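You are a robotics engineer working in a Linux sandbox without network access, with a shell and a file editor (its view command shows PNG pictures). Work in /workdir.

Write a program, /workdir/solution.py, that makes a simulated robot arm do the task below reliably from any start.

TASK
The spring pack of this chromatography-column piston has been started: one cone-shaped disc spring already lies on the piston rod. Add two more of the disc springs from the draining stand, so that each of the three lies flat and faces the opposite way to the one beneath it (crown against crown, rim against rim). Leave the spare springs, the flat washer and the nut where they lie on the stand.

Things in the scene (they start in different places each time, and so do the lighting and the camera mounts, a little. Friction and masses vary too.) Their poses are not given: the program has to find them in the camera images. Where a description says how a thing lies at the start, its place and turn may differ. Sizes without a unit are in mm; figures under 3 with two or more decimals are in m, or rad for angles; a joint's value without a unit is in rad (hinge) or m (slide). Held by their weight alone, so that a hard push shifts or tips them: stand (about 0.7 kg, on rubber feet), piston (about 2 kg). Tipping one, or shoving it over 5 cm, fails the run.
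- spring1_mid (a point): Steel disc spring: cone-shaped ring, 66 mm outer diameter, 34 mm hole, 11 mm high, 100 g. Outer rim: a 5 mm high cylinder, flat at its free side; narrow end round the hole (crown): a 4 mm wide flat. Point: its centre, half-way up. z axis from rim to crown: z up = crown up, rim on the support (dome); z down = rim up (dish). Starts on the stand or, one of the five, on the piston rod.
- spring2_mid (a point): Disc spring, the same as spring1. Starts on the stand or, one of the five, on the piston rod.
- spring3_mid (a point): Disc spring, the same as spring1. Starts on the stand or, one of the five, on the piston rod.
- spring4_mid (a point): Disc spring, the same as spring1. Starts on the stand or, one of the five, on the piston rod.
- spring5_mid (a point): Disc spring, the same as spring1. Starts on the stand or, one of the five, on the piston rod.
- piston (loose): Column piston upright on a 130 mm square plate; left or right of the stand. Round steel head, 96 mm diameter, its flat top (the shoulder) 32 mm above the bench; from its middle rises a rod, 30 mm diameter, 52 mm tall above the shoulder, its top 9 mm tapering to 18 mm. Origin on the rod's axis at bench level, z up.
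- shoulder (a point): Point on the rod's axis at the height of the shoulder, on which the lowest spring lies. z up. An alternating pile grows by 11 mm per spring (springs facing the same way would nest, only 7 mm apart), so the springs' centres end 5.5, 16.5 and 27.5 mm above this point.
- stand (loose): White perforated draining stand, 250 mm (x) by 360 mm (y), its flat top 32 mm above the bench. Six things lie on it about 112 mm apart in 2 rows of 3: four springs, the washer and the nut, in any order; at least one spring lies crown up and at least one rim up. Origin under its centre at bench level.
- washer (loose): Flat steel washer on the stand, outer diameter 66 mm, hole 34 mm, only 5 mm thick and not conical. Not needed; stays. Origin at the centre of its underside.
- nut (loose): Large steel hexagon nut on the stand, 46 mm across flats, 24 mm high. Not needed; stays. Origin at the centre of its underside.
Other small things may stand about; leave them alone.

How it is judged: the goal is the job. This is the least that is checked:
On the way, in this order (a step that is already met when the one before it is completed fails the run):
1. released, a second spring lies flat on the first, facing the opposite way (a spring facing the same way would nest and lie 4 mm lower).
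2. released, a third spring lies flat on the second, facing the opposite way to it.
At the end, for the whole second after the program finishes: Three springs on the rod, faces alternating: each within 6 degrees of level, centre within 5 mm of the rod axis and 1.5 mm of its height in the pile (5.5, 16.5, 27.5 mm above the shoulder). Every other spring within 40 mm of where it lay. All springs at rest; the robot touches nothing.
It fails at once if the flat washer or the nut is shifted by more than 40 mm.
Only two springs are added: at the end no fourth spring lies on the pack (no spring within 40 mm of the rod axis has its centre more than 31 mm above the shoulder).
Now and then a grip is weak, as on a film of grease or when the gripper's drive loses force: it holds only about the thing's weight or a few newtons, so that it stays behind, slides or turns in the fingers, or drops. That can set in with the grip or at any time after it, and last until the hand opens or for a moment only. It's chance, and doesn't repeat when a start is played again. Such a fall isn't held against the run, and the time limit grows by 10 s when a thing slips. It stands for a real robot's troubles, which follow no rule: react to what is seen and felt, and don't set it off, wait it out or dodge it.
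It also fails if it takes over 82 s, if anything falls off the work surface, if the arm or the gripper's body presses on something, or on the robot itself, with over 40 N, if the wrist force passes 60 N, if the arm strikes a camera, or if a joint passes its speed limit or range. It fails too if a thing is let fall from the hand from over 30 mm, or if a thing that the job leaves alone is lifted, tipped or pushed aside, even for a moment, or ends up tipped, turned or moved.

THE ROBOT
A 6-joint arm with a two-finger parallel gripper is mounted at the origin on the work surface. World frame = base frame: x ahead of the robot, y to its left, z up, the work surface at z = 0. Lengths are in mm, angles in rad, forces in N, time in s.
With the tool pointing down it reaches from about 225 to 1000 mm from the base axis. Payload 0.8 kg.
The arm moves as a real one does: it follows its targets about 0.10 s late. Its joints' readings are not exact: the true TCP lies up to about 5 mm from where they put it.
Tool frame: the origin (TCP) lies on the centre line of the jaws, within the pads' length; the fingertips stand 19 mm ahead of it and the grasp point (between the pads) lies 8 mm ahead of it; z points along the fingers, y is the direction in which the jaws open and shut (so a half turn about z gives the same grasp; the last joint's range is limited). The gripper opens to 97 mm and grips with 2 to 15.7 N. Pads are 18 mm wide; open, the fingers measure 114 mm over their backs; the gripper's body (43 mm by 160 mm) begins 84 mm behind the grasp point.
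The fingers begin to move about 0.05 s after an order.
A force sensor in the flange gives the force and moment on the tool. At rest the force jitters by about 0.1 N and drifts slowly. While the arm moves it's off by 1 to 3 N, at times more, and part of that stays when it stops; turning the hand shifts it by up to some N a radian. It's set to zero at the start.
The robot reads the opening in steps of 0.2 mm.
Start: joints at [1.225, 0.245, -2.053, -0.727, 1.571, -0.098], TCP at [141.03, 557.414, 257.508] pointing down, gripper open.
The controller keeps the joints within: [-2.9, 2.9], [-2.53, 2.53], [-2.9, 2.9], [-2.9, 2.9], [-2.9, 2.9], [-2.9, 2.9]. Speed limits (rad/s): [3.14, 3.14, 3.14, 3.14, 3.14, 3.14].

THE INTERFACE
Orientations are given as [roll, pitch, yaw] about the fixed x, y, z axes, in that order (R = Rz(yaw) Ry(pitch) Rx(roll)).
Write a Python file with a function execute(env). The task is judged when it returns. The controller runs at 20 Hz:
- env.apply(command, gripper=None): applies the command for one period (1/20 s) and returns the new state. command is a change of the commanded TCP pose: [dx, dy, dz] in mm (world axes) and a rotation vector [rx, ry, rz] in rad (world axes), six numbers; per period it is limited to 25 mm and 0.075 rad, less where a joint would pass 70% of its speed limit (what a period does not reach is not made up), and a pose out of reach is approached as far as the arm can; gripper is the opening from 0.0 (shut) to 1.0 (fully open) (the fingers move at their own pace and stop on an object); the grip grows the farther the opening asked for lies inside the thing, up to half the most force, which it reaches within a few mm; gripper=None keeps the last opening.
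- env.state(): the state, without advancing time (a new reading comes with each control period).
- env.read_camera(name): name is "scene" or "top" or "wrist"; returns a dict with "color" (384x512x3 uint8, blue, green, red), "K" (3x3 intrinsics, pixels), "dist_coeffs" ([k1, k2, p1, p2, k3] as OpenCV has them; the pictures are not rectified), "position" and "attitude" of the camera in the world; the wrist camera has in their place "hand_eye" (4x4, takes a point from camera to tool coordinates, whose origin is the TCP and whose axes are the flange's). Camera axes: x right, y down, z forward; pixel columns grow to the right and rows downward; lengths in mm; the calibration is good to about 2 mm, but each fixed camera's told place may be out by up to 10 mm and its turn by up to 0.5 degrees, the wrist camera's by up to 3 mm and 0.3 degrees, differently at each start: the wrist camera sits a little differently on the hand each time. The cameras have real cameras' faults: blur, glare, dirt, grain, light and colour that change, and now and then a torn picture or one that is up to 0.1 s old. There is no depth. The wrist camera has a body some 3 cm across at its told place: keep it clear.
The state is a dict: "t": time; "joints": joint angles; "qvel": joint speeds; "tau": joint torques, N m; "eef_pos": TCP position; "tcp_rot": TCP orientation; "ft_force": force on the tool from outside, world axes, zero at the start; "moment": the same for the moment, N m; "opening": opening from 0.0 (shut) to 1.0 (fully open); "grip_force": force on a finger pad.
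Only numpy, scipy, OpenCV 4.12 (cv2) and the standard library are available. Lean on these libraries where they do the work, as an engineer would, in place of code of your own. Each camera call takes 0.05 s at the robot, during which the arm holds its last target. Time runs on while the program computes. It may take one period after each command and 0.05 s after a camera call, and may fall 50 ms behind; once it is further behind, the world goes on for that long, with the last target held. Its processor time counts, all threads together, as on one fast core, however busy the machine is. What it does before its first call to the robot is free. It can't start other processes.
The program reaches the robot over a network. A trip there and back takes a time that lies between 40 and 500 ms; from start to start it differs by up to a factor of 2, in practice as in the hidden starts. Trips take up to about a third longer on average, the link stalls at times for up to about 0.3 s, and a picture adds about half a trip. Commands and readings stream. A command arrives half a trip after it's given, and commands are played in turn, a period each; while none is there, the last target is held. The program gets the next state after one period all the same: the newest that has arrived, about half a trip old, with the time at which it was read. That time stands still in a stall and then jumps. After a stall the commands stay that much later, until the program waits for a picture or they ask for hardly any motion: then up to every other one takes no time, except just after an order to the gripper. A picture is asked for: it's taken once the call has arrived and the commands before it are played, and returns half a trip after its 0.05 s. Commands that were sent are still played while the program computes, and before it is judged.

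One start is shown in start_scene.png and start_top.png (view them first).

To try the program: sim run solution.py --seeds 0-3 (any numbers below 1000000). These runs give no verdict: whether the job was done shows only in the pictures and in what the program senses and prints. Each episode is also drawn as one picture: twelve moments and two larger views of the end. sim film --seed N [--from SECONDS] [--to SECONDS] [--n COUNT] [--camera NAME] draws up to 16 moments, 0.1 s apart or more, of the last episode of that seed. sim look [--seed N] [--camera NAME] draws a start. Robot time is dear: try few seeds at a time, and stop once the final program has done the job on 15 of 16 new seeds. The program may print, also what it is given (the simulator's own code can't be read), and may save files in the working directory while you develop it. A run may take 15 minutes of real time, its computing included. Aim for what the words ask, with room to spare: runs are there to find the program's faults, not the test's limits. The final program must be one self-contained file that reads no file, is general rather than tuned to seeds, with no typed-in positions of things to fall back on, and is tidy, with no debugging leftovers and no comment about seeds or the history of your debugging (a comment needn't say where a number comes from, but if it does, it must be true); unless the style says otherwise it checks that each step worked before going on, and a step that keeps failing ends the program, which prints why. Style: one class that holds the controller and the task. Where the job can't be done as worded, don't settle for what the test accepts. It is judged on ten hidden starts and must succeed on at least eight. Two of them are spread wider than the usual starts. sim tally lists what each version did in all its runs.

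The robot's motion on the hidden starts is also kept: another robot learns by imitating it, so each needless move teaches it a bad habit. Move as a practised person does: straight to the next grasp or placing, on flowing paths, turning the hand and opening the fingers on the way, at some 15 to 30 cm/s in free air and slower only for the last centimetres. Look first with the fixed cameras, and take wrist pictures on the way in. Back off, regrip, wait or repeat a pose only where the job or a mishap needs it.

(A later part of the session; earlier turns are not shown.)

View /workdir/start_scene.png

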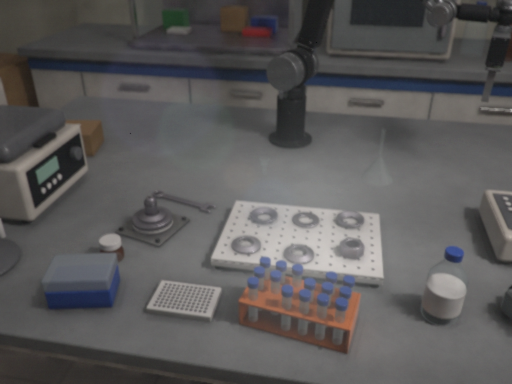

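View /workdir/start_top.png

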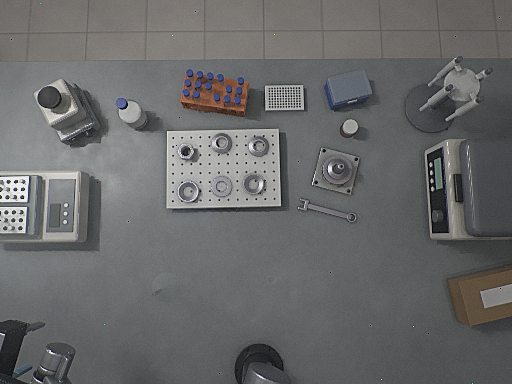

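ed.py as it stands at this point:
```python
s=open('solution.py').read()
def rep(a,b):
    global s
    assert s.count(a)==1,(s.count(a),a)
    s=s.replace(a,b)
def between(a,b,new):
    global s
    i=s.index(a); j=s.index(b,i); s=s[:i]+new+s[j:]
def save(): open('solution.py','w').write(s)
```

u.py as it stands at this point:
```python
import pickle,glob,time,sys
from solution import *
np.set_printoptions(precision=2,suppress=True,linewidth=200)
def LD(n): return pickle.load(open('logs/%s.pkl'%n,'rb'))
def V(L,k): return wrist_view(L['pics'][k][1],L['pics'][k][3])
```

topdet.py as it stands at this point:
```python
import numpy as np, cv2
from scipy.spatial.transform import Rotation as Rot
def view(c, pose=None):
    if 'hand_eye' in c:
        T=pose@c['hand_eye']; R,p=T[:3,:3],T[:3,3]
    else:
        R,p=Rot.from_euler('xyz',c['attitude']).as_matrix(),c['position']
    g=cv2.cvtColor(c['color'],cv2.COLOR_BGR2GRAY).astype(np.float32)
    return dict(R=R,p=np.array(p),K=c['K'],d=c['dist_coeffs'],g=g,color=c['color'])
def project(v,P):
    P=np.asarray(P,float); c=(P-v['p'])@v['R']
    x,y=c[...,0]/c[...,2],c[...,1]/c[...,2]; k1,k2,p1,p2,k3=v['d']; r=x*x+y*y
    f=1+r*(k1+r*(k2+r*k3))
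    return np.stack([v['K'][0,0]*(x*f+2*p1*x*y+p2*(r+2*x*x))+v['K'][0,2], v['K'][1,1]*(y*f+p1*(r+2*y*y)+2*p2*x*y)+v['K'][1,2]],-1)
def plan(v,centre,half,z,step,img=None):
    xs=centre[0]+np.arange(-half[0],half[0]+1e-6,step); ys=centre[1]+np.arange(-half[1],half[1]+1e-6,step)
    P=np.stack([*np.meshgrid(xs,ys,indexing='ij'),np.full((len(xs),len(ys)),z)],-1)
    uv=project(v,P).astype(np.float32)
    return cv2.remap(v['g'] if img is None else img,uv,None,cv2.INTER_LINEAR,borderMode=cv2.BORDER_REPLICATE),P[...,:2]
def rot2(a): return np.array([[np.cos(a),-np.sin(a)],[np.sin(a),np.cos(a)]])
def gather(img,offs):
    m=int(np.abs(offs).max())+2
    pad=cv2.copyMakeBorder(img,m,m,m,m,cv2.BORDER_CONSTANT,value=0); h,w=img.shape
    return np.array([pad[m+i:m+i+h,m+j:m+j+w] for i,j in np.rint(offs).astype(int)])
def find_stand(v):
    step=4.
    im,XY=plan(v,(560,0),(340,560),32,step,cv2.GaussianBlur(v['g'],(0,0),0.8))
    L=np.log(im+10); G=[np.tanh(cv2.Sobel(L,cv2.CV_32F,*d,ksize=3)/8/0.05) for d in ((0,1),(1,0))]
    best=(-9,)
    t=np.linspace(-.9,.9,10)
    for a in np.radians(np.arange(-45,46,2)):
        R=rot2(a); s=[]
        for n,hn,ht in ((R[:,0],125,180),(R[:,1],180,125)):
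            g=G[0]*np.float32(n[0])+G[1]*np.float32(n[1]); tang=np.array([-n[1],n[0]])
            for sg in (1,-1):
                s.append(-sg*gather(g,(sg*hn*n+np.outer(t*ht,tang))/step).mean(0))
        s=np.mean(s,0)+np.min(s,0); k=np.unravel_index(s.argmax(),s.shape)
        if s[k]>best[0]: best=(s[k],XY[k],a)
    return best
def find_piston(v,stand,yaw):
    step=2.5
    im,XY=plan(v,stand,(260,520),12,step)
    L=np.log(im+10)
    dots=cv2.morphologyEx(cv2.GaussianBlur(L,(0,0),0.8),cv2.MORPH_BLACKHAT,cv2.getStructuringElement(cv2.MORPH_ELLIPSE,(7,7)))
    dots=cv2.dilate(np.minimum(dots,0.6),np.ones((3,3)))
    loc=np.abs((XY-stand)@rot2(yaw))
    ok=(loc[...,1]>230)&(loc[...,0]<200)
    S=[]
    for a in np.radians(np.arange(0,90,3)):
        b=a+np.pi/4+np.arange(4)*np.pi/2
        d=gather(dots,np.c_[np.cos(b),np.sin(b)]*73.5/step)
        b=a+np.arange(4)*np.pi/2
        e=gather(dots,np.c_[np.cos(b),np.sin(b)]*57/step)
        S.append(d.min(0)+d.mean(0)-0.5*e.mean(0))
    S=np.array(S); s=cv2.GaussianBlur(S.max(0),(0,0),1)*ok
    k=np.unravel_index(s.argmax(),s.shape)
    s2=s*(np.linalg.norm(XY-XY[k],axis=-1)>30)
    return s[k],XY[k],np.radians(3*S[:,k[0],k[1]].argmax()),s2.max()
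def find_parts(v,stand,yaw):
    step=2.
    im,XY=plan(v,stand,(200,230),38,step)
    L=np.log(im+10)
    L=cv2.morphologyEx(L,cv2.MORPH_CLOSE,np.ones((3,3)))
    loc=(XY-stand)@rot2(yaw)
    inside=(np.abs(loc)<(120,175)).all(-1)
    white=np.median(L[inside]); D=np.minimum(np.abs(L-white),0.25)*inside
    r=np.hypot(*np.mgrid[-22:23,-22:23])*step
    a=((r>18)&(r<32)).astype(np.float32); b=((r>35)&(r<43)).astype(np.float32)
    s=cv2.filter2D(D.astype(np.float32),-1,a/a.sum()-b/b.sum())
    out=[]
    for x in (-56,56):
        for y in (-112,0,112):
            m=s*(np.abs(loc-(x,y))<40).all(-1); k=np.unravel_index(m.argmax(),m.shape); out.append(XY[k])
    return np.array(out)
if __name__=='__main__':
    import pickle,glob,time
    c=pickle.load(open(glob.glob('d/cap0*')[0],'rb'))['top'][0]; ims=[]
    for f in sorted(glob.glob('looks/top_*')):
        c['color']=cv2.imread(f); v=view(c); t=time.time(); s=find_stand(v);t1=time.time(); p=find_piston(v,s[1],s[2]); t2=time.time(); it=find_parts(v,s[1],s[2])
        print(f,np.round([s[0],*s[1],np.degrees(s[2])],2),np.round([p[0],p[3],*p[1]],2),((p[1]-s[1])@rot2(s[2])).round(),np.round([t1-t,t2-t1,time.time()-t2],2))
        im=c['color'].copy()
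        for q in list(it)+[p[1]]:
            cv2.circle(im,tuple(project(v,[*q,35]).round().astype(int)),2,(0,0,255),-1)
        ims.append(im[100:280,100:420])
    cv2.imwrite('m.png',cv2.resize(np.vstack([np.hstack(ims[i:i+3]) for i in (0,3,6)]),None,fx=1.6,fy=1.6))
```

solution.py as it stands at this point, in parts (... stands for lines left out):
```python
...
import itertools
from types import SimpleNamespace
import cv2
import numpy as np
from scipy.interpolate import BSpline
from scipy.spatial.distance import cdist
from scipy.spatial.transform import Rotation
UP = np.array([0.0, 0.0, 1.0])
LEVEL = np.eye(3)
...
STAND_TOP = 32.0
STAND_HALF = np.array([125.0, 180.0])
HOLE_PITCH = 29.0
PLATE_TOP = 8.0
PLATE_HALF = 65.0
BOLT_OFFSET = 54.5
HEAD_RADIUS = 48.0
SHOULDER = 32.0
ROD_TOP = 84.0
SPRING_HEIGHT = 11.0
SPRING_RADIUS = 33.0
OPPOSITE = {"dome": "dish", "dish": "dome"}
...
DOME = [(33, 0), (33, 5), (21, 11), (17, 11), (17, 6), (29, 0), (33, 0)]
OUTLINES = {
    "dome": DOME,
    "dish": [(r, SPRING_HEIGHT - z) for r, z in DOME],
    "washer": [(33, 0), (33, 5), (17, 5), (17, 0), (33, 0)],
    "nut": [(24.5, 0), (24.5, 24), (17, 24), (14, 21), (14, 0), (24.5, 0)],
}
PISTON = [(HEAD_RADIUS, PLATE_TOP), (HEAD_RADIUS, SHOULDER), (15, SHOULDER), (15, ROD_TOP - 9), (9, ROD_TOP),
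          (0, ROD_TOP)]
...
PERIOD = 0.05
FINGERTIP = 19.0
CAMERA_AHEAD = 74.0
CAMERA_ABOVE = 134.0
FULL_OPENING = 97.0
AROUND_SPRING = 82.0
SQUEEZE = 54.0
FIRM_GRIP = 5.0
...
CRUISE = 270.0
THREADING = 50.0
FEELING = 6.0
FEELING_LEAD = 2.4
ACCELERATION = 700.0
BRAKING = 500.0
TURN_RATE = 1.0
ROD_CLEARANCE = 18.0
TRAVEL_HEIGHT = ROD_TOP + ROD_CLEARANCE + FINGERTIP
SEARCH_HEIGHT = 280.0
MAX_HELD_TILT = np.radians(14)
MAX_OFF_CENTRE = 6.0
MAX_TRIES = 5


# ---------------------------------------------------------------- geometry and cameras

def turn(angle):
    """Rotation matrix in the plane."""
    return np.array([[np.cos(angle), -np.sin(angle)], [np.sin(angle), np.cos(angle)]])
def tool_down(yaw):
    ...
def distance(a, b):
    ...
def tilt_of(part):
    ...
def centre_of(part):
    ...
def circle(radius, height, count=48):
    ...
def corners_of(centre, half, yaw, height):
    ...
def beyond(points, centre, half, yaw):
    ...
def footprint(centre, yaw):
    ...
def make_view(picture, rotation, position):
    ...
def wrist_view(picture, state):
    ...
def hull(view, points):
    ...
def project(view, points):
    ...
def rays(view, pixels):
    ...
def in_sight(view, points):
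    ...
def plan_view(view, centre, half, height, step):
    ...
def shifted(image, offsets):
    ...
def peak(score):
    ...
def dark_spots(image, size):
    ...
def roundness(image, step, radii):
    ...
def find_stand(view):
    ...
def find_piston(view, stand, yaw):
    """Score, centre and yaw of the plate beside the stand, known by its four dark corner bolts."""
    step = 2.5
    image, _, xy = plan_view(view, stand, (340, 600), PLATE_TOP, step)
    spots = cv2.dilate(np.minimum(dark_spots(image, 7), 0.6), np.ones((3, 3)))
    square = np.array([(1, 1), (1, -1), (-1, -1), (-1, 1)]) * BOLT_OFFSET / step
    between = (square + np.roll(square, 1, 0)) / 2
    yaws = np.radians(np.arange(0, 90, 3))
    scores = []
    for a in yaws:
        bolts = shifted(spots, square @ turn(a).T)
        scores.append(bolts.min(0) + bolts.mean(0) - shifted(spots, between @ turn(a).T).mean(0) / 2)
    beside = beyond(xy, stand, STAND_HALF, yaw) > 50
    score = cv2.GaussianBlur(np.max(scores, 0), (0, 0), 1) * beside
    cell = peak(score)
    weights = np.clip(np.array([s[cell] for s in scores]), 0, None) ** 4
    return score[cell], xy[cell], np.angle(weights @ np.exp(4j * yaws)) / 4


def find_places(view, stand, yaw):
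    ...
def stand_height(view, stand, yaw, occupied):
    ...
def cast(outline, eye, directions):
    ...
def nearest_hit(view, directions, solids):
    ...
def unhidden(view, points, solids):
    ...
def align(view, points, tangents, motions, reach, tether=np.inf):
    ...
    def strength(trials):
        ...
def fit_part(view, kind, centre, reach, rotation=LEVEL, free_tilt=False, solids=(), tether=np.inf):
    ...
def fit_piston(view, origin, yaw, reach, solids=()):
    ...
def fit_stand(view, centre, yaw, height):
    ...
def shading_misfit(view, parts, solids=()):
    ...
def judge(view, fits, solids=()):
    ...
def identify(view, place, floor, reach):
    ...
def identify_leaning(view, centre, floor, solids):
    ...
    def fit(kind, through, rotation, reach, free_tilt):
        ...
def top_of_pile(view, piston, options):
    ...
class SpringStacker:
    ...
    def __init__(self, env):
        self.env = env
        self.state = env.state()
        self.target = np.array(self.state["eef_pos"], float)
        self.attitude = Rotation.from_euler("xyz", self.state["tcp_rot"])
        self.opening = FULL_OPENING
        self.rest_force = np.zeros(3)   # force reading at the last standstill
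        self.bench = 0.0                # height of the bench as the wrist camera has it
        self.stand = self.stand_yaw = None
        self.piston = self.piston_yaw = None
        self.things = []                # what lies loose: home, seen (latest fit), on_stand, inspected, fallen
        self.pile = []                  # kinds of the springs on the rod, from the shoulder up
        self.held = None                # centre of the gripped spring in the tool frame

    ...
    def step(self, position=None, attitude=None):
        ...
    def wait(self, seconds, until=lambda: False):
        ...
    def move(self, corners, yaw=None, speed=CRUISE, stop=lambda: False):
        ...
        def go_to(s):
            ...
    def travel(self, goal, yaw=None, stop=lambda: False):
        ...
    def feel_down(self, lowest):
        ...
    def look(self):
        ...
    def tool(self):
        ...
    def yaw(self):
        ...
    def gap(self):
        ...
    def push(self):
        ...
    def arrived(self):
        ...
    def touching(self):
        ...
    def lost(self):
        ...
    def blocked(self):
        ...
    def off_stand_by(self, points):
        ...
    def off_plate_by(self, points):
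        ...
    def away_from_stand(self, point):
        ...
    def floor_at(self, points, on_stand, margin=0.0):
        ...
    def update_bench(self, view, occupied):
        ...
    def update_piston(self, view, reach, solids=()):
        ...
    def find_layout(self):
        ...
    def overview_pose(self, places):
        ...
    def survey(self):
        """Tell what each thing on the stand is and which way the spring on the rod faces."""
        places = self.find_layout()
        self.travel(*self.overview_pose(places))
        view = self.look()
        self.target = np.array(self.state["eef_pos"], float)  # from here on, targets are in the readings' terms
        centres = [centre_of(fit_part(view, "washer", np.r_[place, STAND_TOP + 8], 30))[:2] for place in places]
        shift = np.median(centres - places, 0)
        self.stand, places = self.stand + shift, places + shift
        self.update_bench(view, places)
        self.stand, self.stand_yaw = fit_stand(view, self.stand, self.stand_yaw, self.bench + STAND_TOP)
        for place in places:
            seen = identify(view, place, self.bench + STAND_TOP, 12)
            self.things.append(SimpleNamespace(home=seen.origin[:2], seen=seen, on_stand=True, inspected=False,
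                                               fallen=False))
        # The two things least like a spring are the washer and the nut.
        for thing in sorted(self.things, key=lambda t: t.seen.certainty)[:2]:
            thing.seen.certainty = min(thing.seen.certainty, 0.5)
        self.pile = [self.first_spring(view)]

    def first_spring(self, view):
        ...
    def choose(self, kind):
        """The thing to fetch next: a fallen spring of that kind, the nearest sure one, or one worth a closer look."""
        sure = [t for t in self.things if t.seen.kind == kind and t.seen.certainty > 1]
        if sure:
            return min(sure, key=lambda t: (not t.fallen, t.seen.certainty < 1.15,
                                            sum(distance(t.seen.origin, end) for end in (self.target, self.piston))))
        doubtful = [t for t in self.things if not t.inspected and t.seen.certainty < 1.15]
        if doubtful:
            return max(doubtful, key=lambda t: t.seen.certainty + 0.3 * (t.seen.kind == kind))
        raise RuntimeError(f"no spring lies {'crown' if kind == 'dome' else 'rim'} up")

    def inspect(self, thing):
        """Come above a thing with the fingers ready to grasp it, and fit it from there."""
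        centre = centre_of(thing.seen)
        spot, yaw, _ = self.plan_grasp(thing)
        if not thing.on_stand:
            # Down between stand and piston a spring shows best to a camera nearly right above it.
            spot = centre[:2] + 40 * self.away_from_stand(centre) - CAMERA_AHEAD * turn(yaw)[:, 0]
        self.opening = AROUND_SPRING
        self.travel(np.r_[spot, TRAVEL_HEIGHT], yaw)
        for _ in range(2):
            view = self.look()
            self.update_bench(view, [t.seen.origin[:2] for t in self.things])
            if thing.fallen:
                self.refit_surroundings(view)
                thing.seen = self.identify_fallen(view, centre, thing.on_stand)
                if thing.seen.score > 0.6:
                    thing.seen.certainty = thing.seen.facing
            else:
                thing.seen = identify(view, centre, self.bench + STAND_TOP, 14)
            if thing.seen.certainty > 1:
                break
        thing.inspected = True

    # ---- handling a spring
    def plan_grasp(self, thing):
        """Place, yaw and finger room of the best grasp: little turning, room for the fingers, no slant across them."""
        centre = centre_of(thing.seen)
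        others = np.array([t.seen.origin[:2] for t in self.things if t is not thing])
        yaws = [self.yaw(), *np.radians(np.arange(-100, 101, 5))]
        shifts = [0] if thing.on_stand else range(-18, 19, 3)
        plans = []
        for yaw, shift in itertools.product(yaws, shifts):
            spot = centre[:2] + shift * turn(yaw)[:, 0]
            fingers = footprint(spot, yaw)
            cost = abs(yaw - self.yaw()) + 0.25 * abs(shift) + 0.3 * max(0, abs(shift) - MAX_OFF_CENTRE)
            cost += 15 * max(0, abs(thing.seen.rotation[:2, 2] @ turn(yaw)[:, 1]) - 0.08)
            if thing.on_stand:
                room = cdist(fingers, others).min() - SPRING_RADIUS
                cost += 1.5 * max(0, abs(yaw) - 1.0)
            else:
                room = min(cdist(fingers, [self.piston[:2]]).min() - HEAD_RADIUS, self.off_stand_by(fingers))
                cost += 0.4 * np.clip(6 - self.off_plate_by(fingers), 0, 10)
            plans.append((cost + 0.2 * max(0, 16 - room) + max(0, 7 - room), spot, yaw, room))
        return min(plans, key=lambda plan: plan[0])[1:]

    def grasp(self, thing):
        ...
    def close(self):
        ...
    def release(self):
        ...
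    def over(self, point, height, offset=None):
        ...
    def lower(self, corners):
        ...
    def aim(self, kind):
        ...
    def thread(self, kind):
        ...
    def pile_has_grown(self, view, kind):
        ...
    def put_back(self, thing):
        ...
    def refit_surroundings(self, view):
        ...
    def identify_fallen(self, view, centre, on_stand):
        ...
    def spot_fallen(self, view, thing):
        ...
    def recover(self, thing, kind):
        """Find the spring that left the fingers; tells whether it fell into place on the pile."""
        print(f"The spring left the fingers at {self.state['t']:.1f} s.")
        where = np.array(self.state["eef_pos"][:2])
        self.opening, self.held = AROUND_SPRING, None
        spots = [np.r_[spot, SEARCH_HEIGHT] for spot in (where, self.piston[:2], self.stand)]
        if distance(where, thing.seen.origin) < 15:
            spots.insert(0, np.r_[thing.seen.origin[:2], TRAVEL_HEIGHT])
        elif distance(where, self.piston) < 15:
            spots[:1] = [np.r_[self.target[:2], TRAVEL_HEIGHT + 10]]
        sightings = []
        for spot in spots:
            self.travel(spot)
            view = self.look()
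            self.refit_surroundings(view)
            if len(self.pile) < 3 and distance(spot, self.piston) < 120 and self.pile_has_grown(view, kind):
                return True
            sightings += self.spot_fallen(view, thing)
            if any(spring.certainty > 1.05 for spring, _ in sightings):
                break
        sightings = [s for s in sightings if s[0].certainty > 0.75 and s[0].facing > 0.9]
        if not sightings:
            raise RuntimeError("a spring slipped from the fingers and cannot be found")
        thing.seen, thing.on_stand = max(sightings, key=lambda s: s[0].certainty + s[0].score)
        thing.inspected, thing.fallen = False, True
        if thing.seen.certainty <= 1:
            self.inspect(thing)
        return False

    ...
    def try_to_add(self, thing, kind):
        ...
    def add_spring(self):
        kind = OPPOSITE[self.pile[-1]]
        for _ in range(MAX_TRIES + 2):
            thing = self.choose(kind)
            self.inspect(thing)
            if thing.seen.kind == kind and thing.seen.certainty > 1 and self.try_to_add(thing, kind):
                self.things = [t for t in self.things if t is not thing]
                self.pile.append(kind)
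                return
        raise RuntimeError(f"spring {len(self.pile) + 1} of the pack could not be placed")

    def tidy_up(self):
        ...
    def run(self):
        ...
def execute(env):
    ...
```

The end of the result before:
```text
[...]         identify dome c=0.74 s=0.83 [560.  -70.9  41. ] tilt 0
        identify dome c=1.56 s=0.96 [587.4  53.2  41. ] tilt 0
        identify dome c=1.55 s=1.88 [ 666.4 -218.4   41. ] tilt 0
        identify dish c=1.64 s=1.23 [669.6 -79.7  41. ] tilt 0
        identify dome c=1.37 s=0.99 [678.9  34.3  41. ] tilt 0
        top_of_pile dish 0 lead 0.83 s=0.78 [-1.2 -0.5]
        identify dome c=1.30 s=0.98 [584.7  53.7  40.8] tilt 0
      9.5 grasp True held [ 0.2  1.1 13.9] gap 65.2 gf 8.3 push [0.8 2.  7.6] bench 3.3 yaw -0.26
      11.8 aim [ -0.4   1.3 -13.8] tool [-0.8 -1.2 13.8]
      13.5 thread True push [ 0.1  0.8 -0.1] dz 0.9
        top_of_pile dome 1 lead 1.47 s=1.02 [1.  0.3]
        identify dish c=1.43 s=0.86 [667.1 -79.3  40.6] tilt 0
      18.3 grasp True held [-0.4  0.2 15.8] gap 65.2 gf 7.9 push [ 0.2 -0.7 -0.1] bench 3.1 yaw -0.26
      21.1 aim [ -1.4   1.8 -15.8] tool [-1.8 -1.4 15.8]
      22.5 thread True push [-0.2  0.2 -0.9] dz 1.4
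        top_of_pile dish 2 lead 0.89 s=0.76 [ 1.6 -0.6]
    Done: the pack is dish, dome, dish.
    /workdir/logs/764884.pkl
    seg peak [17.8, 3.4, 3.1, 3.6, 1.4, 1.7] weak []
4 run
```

```bash
cd /workdir; python3 - <<'E'
from ed import *
rep("""            self.things.append(SimpleNamespace(home=seen.origin[:2], seen=seen, on_stand=True, inspected=False,
                                               fallen=False))
""","""            self.things.append(SimpleNamespace(home=seen.origin[:2], seen=seen, suspect=False, on_stand=True,
                                               inspected=False, fallen=False))
""")
rep("""        # The two things least like a spring are the washer and the nut.
""","""        # The two things least like a spring are taken for the washer and the nut.
""")
rep("            thing.seen.certainty = min(thing.seen.certainty, 0.5)\n","            thing.suspect, thing.seen.certainty = True, min(thing.seen.certainty, 0.5)\n")
rep("# what lies loose: home, seen (latest fit), on_stand, inspected, fallen","# what lies loose: its first place (home), its latest fit (seen) and flags")
rep("""        doubtful = [t for t in self.things if not t.inspected and t.seen.certainty < 1.15]
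""","""        doubtful = [t for t in self.things if not t.inspected and t.seen.certainty < 1.15
                    or t.seen.kind == kind and t.seen.certainty > LAST_RESORT]
""")
rep("""        centre = centre_of(thing.seen)
        spot, yaw, _ = self.plan_grasp(thing)
""","""        before, centre = thing.seen, centre_of(thing.seen)
        spot, yaw, _ = self.plan_grasp(thing)
""")
rep("""self.bench + STAND_TOP, 14)
""","""self.bench + STAND_TOP, 14)
                if thing.suspect:
                    thing.seen.certainty *= 0.7
                elif thing.seen.kind == before.kind and before.certainty > thing.seen.certainty:
                    thing.seen.certainty = np.sqrt(before.certainty * thing.seen.certainty)
""")
rep("""            self.inspect(thing)
            if thing.seen.kind == kind and thing.seen.certainty > 1 and self""","""            needed = LAST_RESORT if thing.inspected else 1.0
            self.inspect(thing)
            if thing.seen.kind == kind and thing.seen.certainty > needed and self""")
rep("MAX_TRIES = 5\n","""
# The checks.
MAX_HELD_TILT = np.radians(14)
MAX_OFF_CENTRE = 6.0
LAST_RESORT = 0.8  # certainty that will do for a spring when no surer one is left
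MAX_TRIES = 5
""")
rep("SEARCH_HEIGHT = 280.0\nMAX_HELD_TILT = np.radians(14)\nMAX_OFF_CENTRE = 6.0\n","SEARCH_HEIGHT = 280.0\n")
save()
E
python3 -c "
from u import *
L=LD(695299); print([p[0] for p in L['pics'][:3]]); ims=[L['pics'][0][1]['color'],LD(695885)['pics'][0][1]['color']]
cv2.imwrite('m.png',cv2.resize(np.hstack(ims),None,fx=1.8,fy=1.8))"
```

View /workdir/m.png

```text
['top', 'wrist', 'wrist']
```

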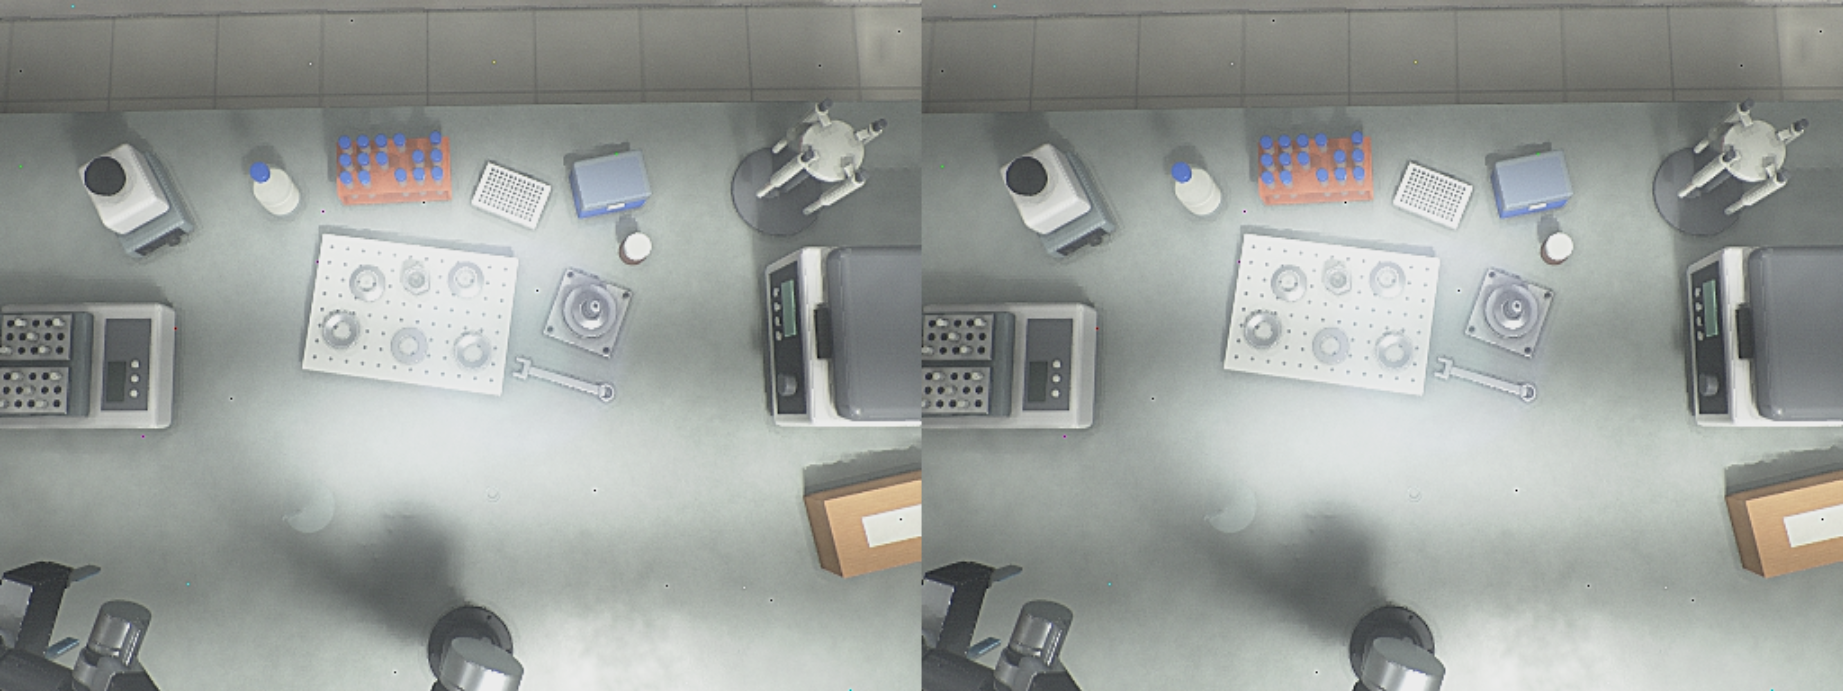

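```bash
cd /workdir; for s in $(seq 20 43); do p=$(sim look --seed $s --camera top | awk '{print $2}'); cp $p looks/top_$s.png; done
python3 - <<'E'
from ed import *
rep("known by its four dark corner bolts.","known by its dark corner bolts and round head.")
rep("np.minimum(dark_spots(image, 7), 0.6), np.ones((3, 3)))","np.tanh(dark_spots(image, 7) / 0.25) / 2, np.ones((3, 3)))")
rep("""    score = cv2.GaussianBlur(np.max(scores, 0), (0, 0), 1) * beside
""","""    head = cv2.dilate(roundness(plan_view(view, stand, half, SHOULDER + 3, step)[0], step, (33, HEAD_RADIUS)),
                      np.ones((3, 3)))
    score = cv2.GaussianBlur(np.max(scores, 0) + 2 * head, (0, 0), 1) * beside
""")
rep("""    step = 2.5
    image, _, xy = plan_view(view, stand, (340, 600), PLATE_TOP, step)""","""    step, half = 2.5, (340, 600)
    image, _, xy = plan_view(view, stand, half, PLATE_TOP, step)""")
save()
E
cat > t10.py <<'E'
from u import *
import solution
c0=pickle.load(open(glob.glob('d/cap0*')[0],'rb'))['top'][0]
tops=[{**c0,'color':cv2.imread(f)} for f in sorted(glob.glob('looks/top_*'))]+[LD(695299)['pics'][0][1]]
pk=solution.peak; last=[]
def spy(s): last.append(s); return pk(s)
solution.peak=spy
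mk=lambda c: make_view(c,Rotation.from_euler('xyz',c['attitude']).as_matrix(),c['position'])
ims=[]
for c in tops:
    v=mk(c); s=find_stand(v); p=find_piston(v,*s[1:]); S=last[-1].copy(); k=pk(S); S[max(0,k[0]-12):k[0]+12,max(0,k[1]-12):k[1]+12]=0
    it=find_places(v,*s[1:]); out='%.2f | %.2f 2nd %.2f'%(s[0],p[0],S.max())
    im=cv2.resize(c['color'],None,fx=1.25,fy=1.25)
    for q in list(it)+[p[1]]: cv2.circle(im,tuple((project(v,[*q,39])[0]*1.25).round().astype(int)),2,(0,0,255),-1)
    ims.append(im[130:340,130:510])
    for name,at in (('pist',p[1]),('stand',s[1])):
        u=project(v,[*at,30])[0]; yy,xx=np.mgrid[:384,:512]; g=0.75*np.exp(-((xx-u[0])**2+(yy-u[1])**2)/2/70**2)[...,None]
        w=mk({**c,'color':(c['color']*(1-g)+245*g).astype(np.uint8)}); s2=find_stand(w); p2=find_piston(w,*s2[1:]); it2=find_places(w,*s2[1:])
        out+=' | %s %.2f e%.0f  %.2f e%.0f  parts e%.0f'%(name,s2[0],distance(s2[1],s[1]),p2[0],distance(p2[1],p[1]),np.abs(it-it2).max())
    print(out)
ims+=[ims[0]*0]*(35-len(ims))
cv2.imwrite('m.png',np.vstack([np.hstack(ims[i:i+5]) for i in range(0,35,5)]))
E
OMP_NUM_THREADS=1 python3 t10.py
```

View /workdir/m.png

```text
1.00 | 2.27 2nd 1.20 | pist 0.99 e0  1.20 e945  parts e0 | stand 0.94 e0  2.10 e0  parts e2
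0.62 | 2.18 2nd 0.92 | pist 0.62 e4  0.92 e1  parts e2 | stand 0.71 e4  2.06 e1  parts e2
1.04 | 1.95 2nd 1.14 | pist 1.01 e0  1.14 e829  parts e6 | stand 0.87 e0  1.66 e0  parts e8
0.79 | 2.14 2nd 0.90 | pist 0.72 e0  0.91 e2  parts e4 | stand 0.79 e0  2.01 e0  parts e4
1.03 | 2.20 2nd 0.98 | pist 0.96 e0  0.94 e897  parts e6 | stand 0.83 e0  1.96 e0  parts e6
1.02 | 2.24 2nd 0.99 | pist 0.96 e0  1.53 e0  parts e0 | stand 0.95 e0  2.20 e0  parts e6
0.68 | 2.53 2nd 1.38 | pist 0.66 e0  1.57 e0  parts e2 | stand 0.62 e0  2.45 e0  parts e2
0.97 | 2.50 2nd 1.13 | pist 0.99 e0  1.58 e0  parts e6 | stand 0.91 e0  2.47 e0  parts e6
0.45 | 1.37 2nd 1.02 | pist 0.39 e341  0.95 e1032  parts e404 | stand 0.39 e116  1.86 e456  parts e132
0.83 | 2.17 2nd 1.30 | pist 0.64 e4  1.26 e913  parts e2 | stand 0.72 e4  1.94 e1  parts e2
0.73 | 2.19 2nd 1.08 | pist 0.73 e0  1.09 e0  parts e2 | stand 0.67 e0  2.05 e0  parts e6
0.48 | 2.20 2nd 1.42 | pist 0.44 e236  1.43 e900  parts e314 | stand 0.53 e89  2.18 e1  parts e124
1.05 | 2.11 2nd 1.22 | pist 1.04 e0  1.22 e875  parts e2 | stand 0.89 e0  2.05 e0  parts e4
0.99 | 2.24 2nd 0.88 | pist 0.76 e0  1.14 e2  parts e2 | stand 0.84 e0  2.11 e2  parts e2
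1.01 | 2.13 2nd 1.18 | pist 0.97 e0  1.18 e743  parts e6 | stand 0.91 e0  2.02 e2  parts e6
0.60 | 1.94 2nd 0.93 | pist 0.58 e0  0.93 e766  parts e0 | stand 0.52 e0  1.89 e0  parts e2
1.00 | 2.44 2nd 1.05 | pist 0.82 e0  1.17 e0  parts e0 | stand 0.81 e0  2.35 e0  parts e0
1.29 | 2.20 2nd 0.84 | pist 1.29 e0  1.21 e0  parts e2 | stand 1.14 e0  2.20 e0  parts e4
0.57 | 2.32 2nd 1.40 | pist 0.66 e0  1.41 e4  parts e0 | stand 0.69 e0  2.23 e4  parts e4
1.07 | 2.10 2nd 1.07 | pist 1.04 e0  1.05 e625  parts e2 | stand 0.93 e0  1.92 e0  parts e6
1.05 | 2.22 2nd 1.10 | pist 1.04 e0  1.21 e2  parts e0 | stand 0.96 e0  2.21 e0  parts e6
1.02 | 2.24 2nd 0.83 | pist 0.99 e4  1.29 e1  parts e2 | stand 0.96 e4  2.17 e1  parts e2
1.08 | 2.15 2nd 1.07 | pist 1.00 e0  1.07 e803  parts e0 | stand 0.91 e0  2.01 e0  parts e2
0.61 | 2.27 2nd 0.92 | pist 0.44 e0  1.02 e0  parts e2 | stand 0.52 e0  2.02 e0  parts e6
0.51 | 2.29 2nd 1.11 | pist 0.48 e0  1.11 e765  parts e6 | stand 0.57 e0  2.14 e2  parts e4
1.02 | 2.25 2nd 0.88 | pist 0.94 e0  1.33 e4  parts e2 | stand 0.79 e0  2.18 e0  parts e2
1.29 | 2.38 2nd 0.99 | pist 1.16 e0  1.21 e4  parts e2 | stand 1.04 e0  2.28 e2  parts e2
1.00 | 2.22 2nd 1.29 | pist 0.89 e0  1.29 e863  parts e6 | stand 0.90 e4  2.01 e3  parts e6
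1.03 | 2.09 2nd 1.41 | pist 1.01 e4  1.25 e857  parts e2 | stand 0.97 e0  1.96 e0  parts e8
1.06 | 2.09 2nd 1.09 | pist 1.04 e0  1.17 e0  parts e0 | stand 0.92 e0  2.08 e0  parts e2
0.98 | 2.18 2nd 1.11 | pist 0.82 e6  1.12 e802  parts e2 | stand 0.80 e0  2.09 e0  parts e2
1.06 | 2.28 2nd 0.98 | pist 0.98 e0  1.30 e2  parts e2 | stand 0.93 e0  2.22 e2  parts e2
1.01 | 2.14 2nd 1.27 | pist 0.94 e0  1.27 e915  parts e4 | stand 0.84 e0  2.04 e0  parts e6
0.93 | 2.06 2nd 1.11 | pist 0.64 e0  1.11 e915  parts e2 | stand 0.60 e0  1.75 e0  parts e2
```

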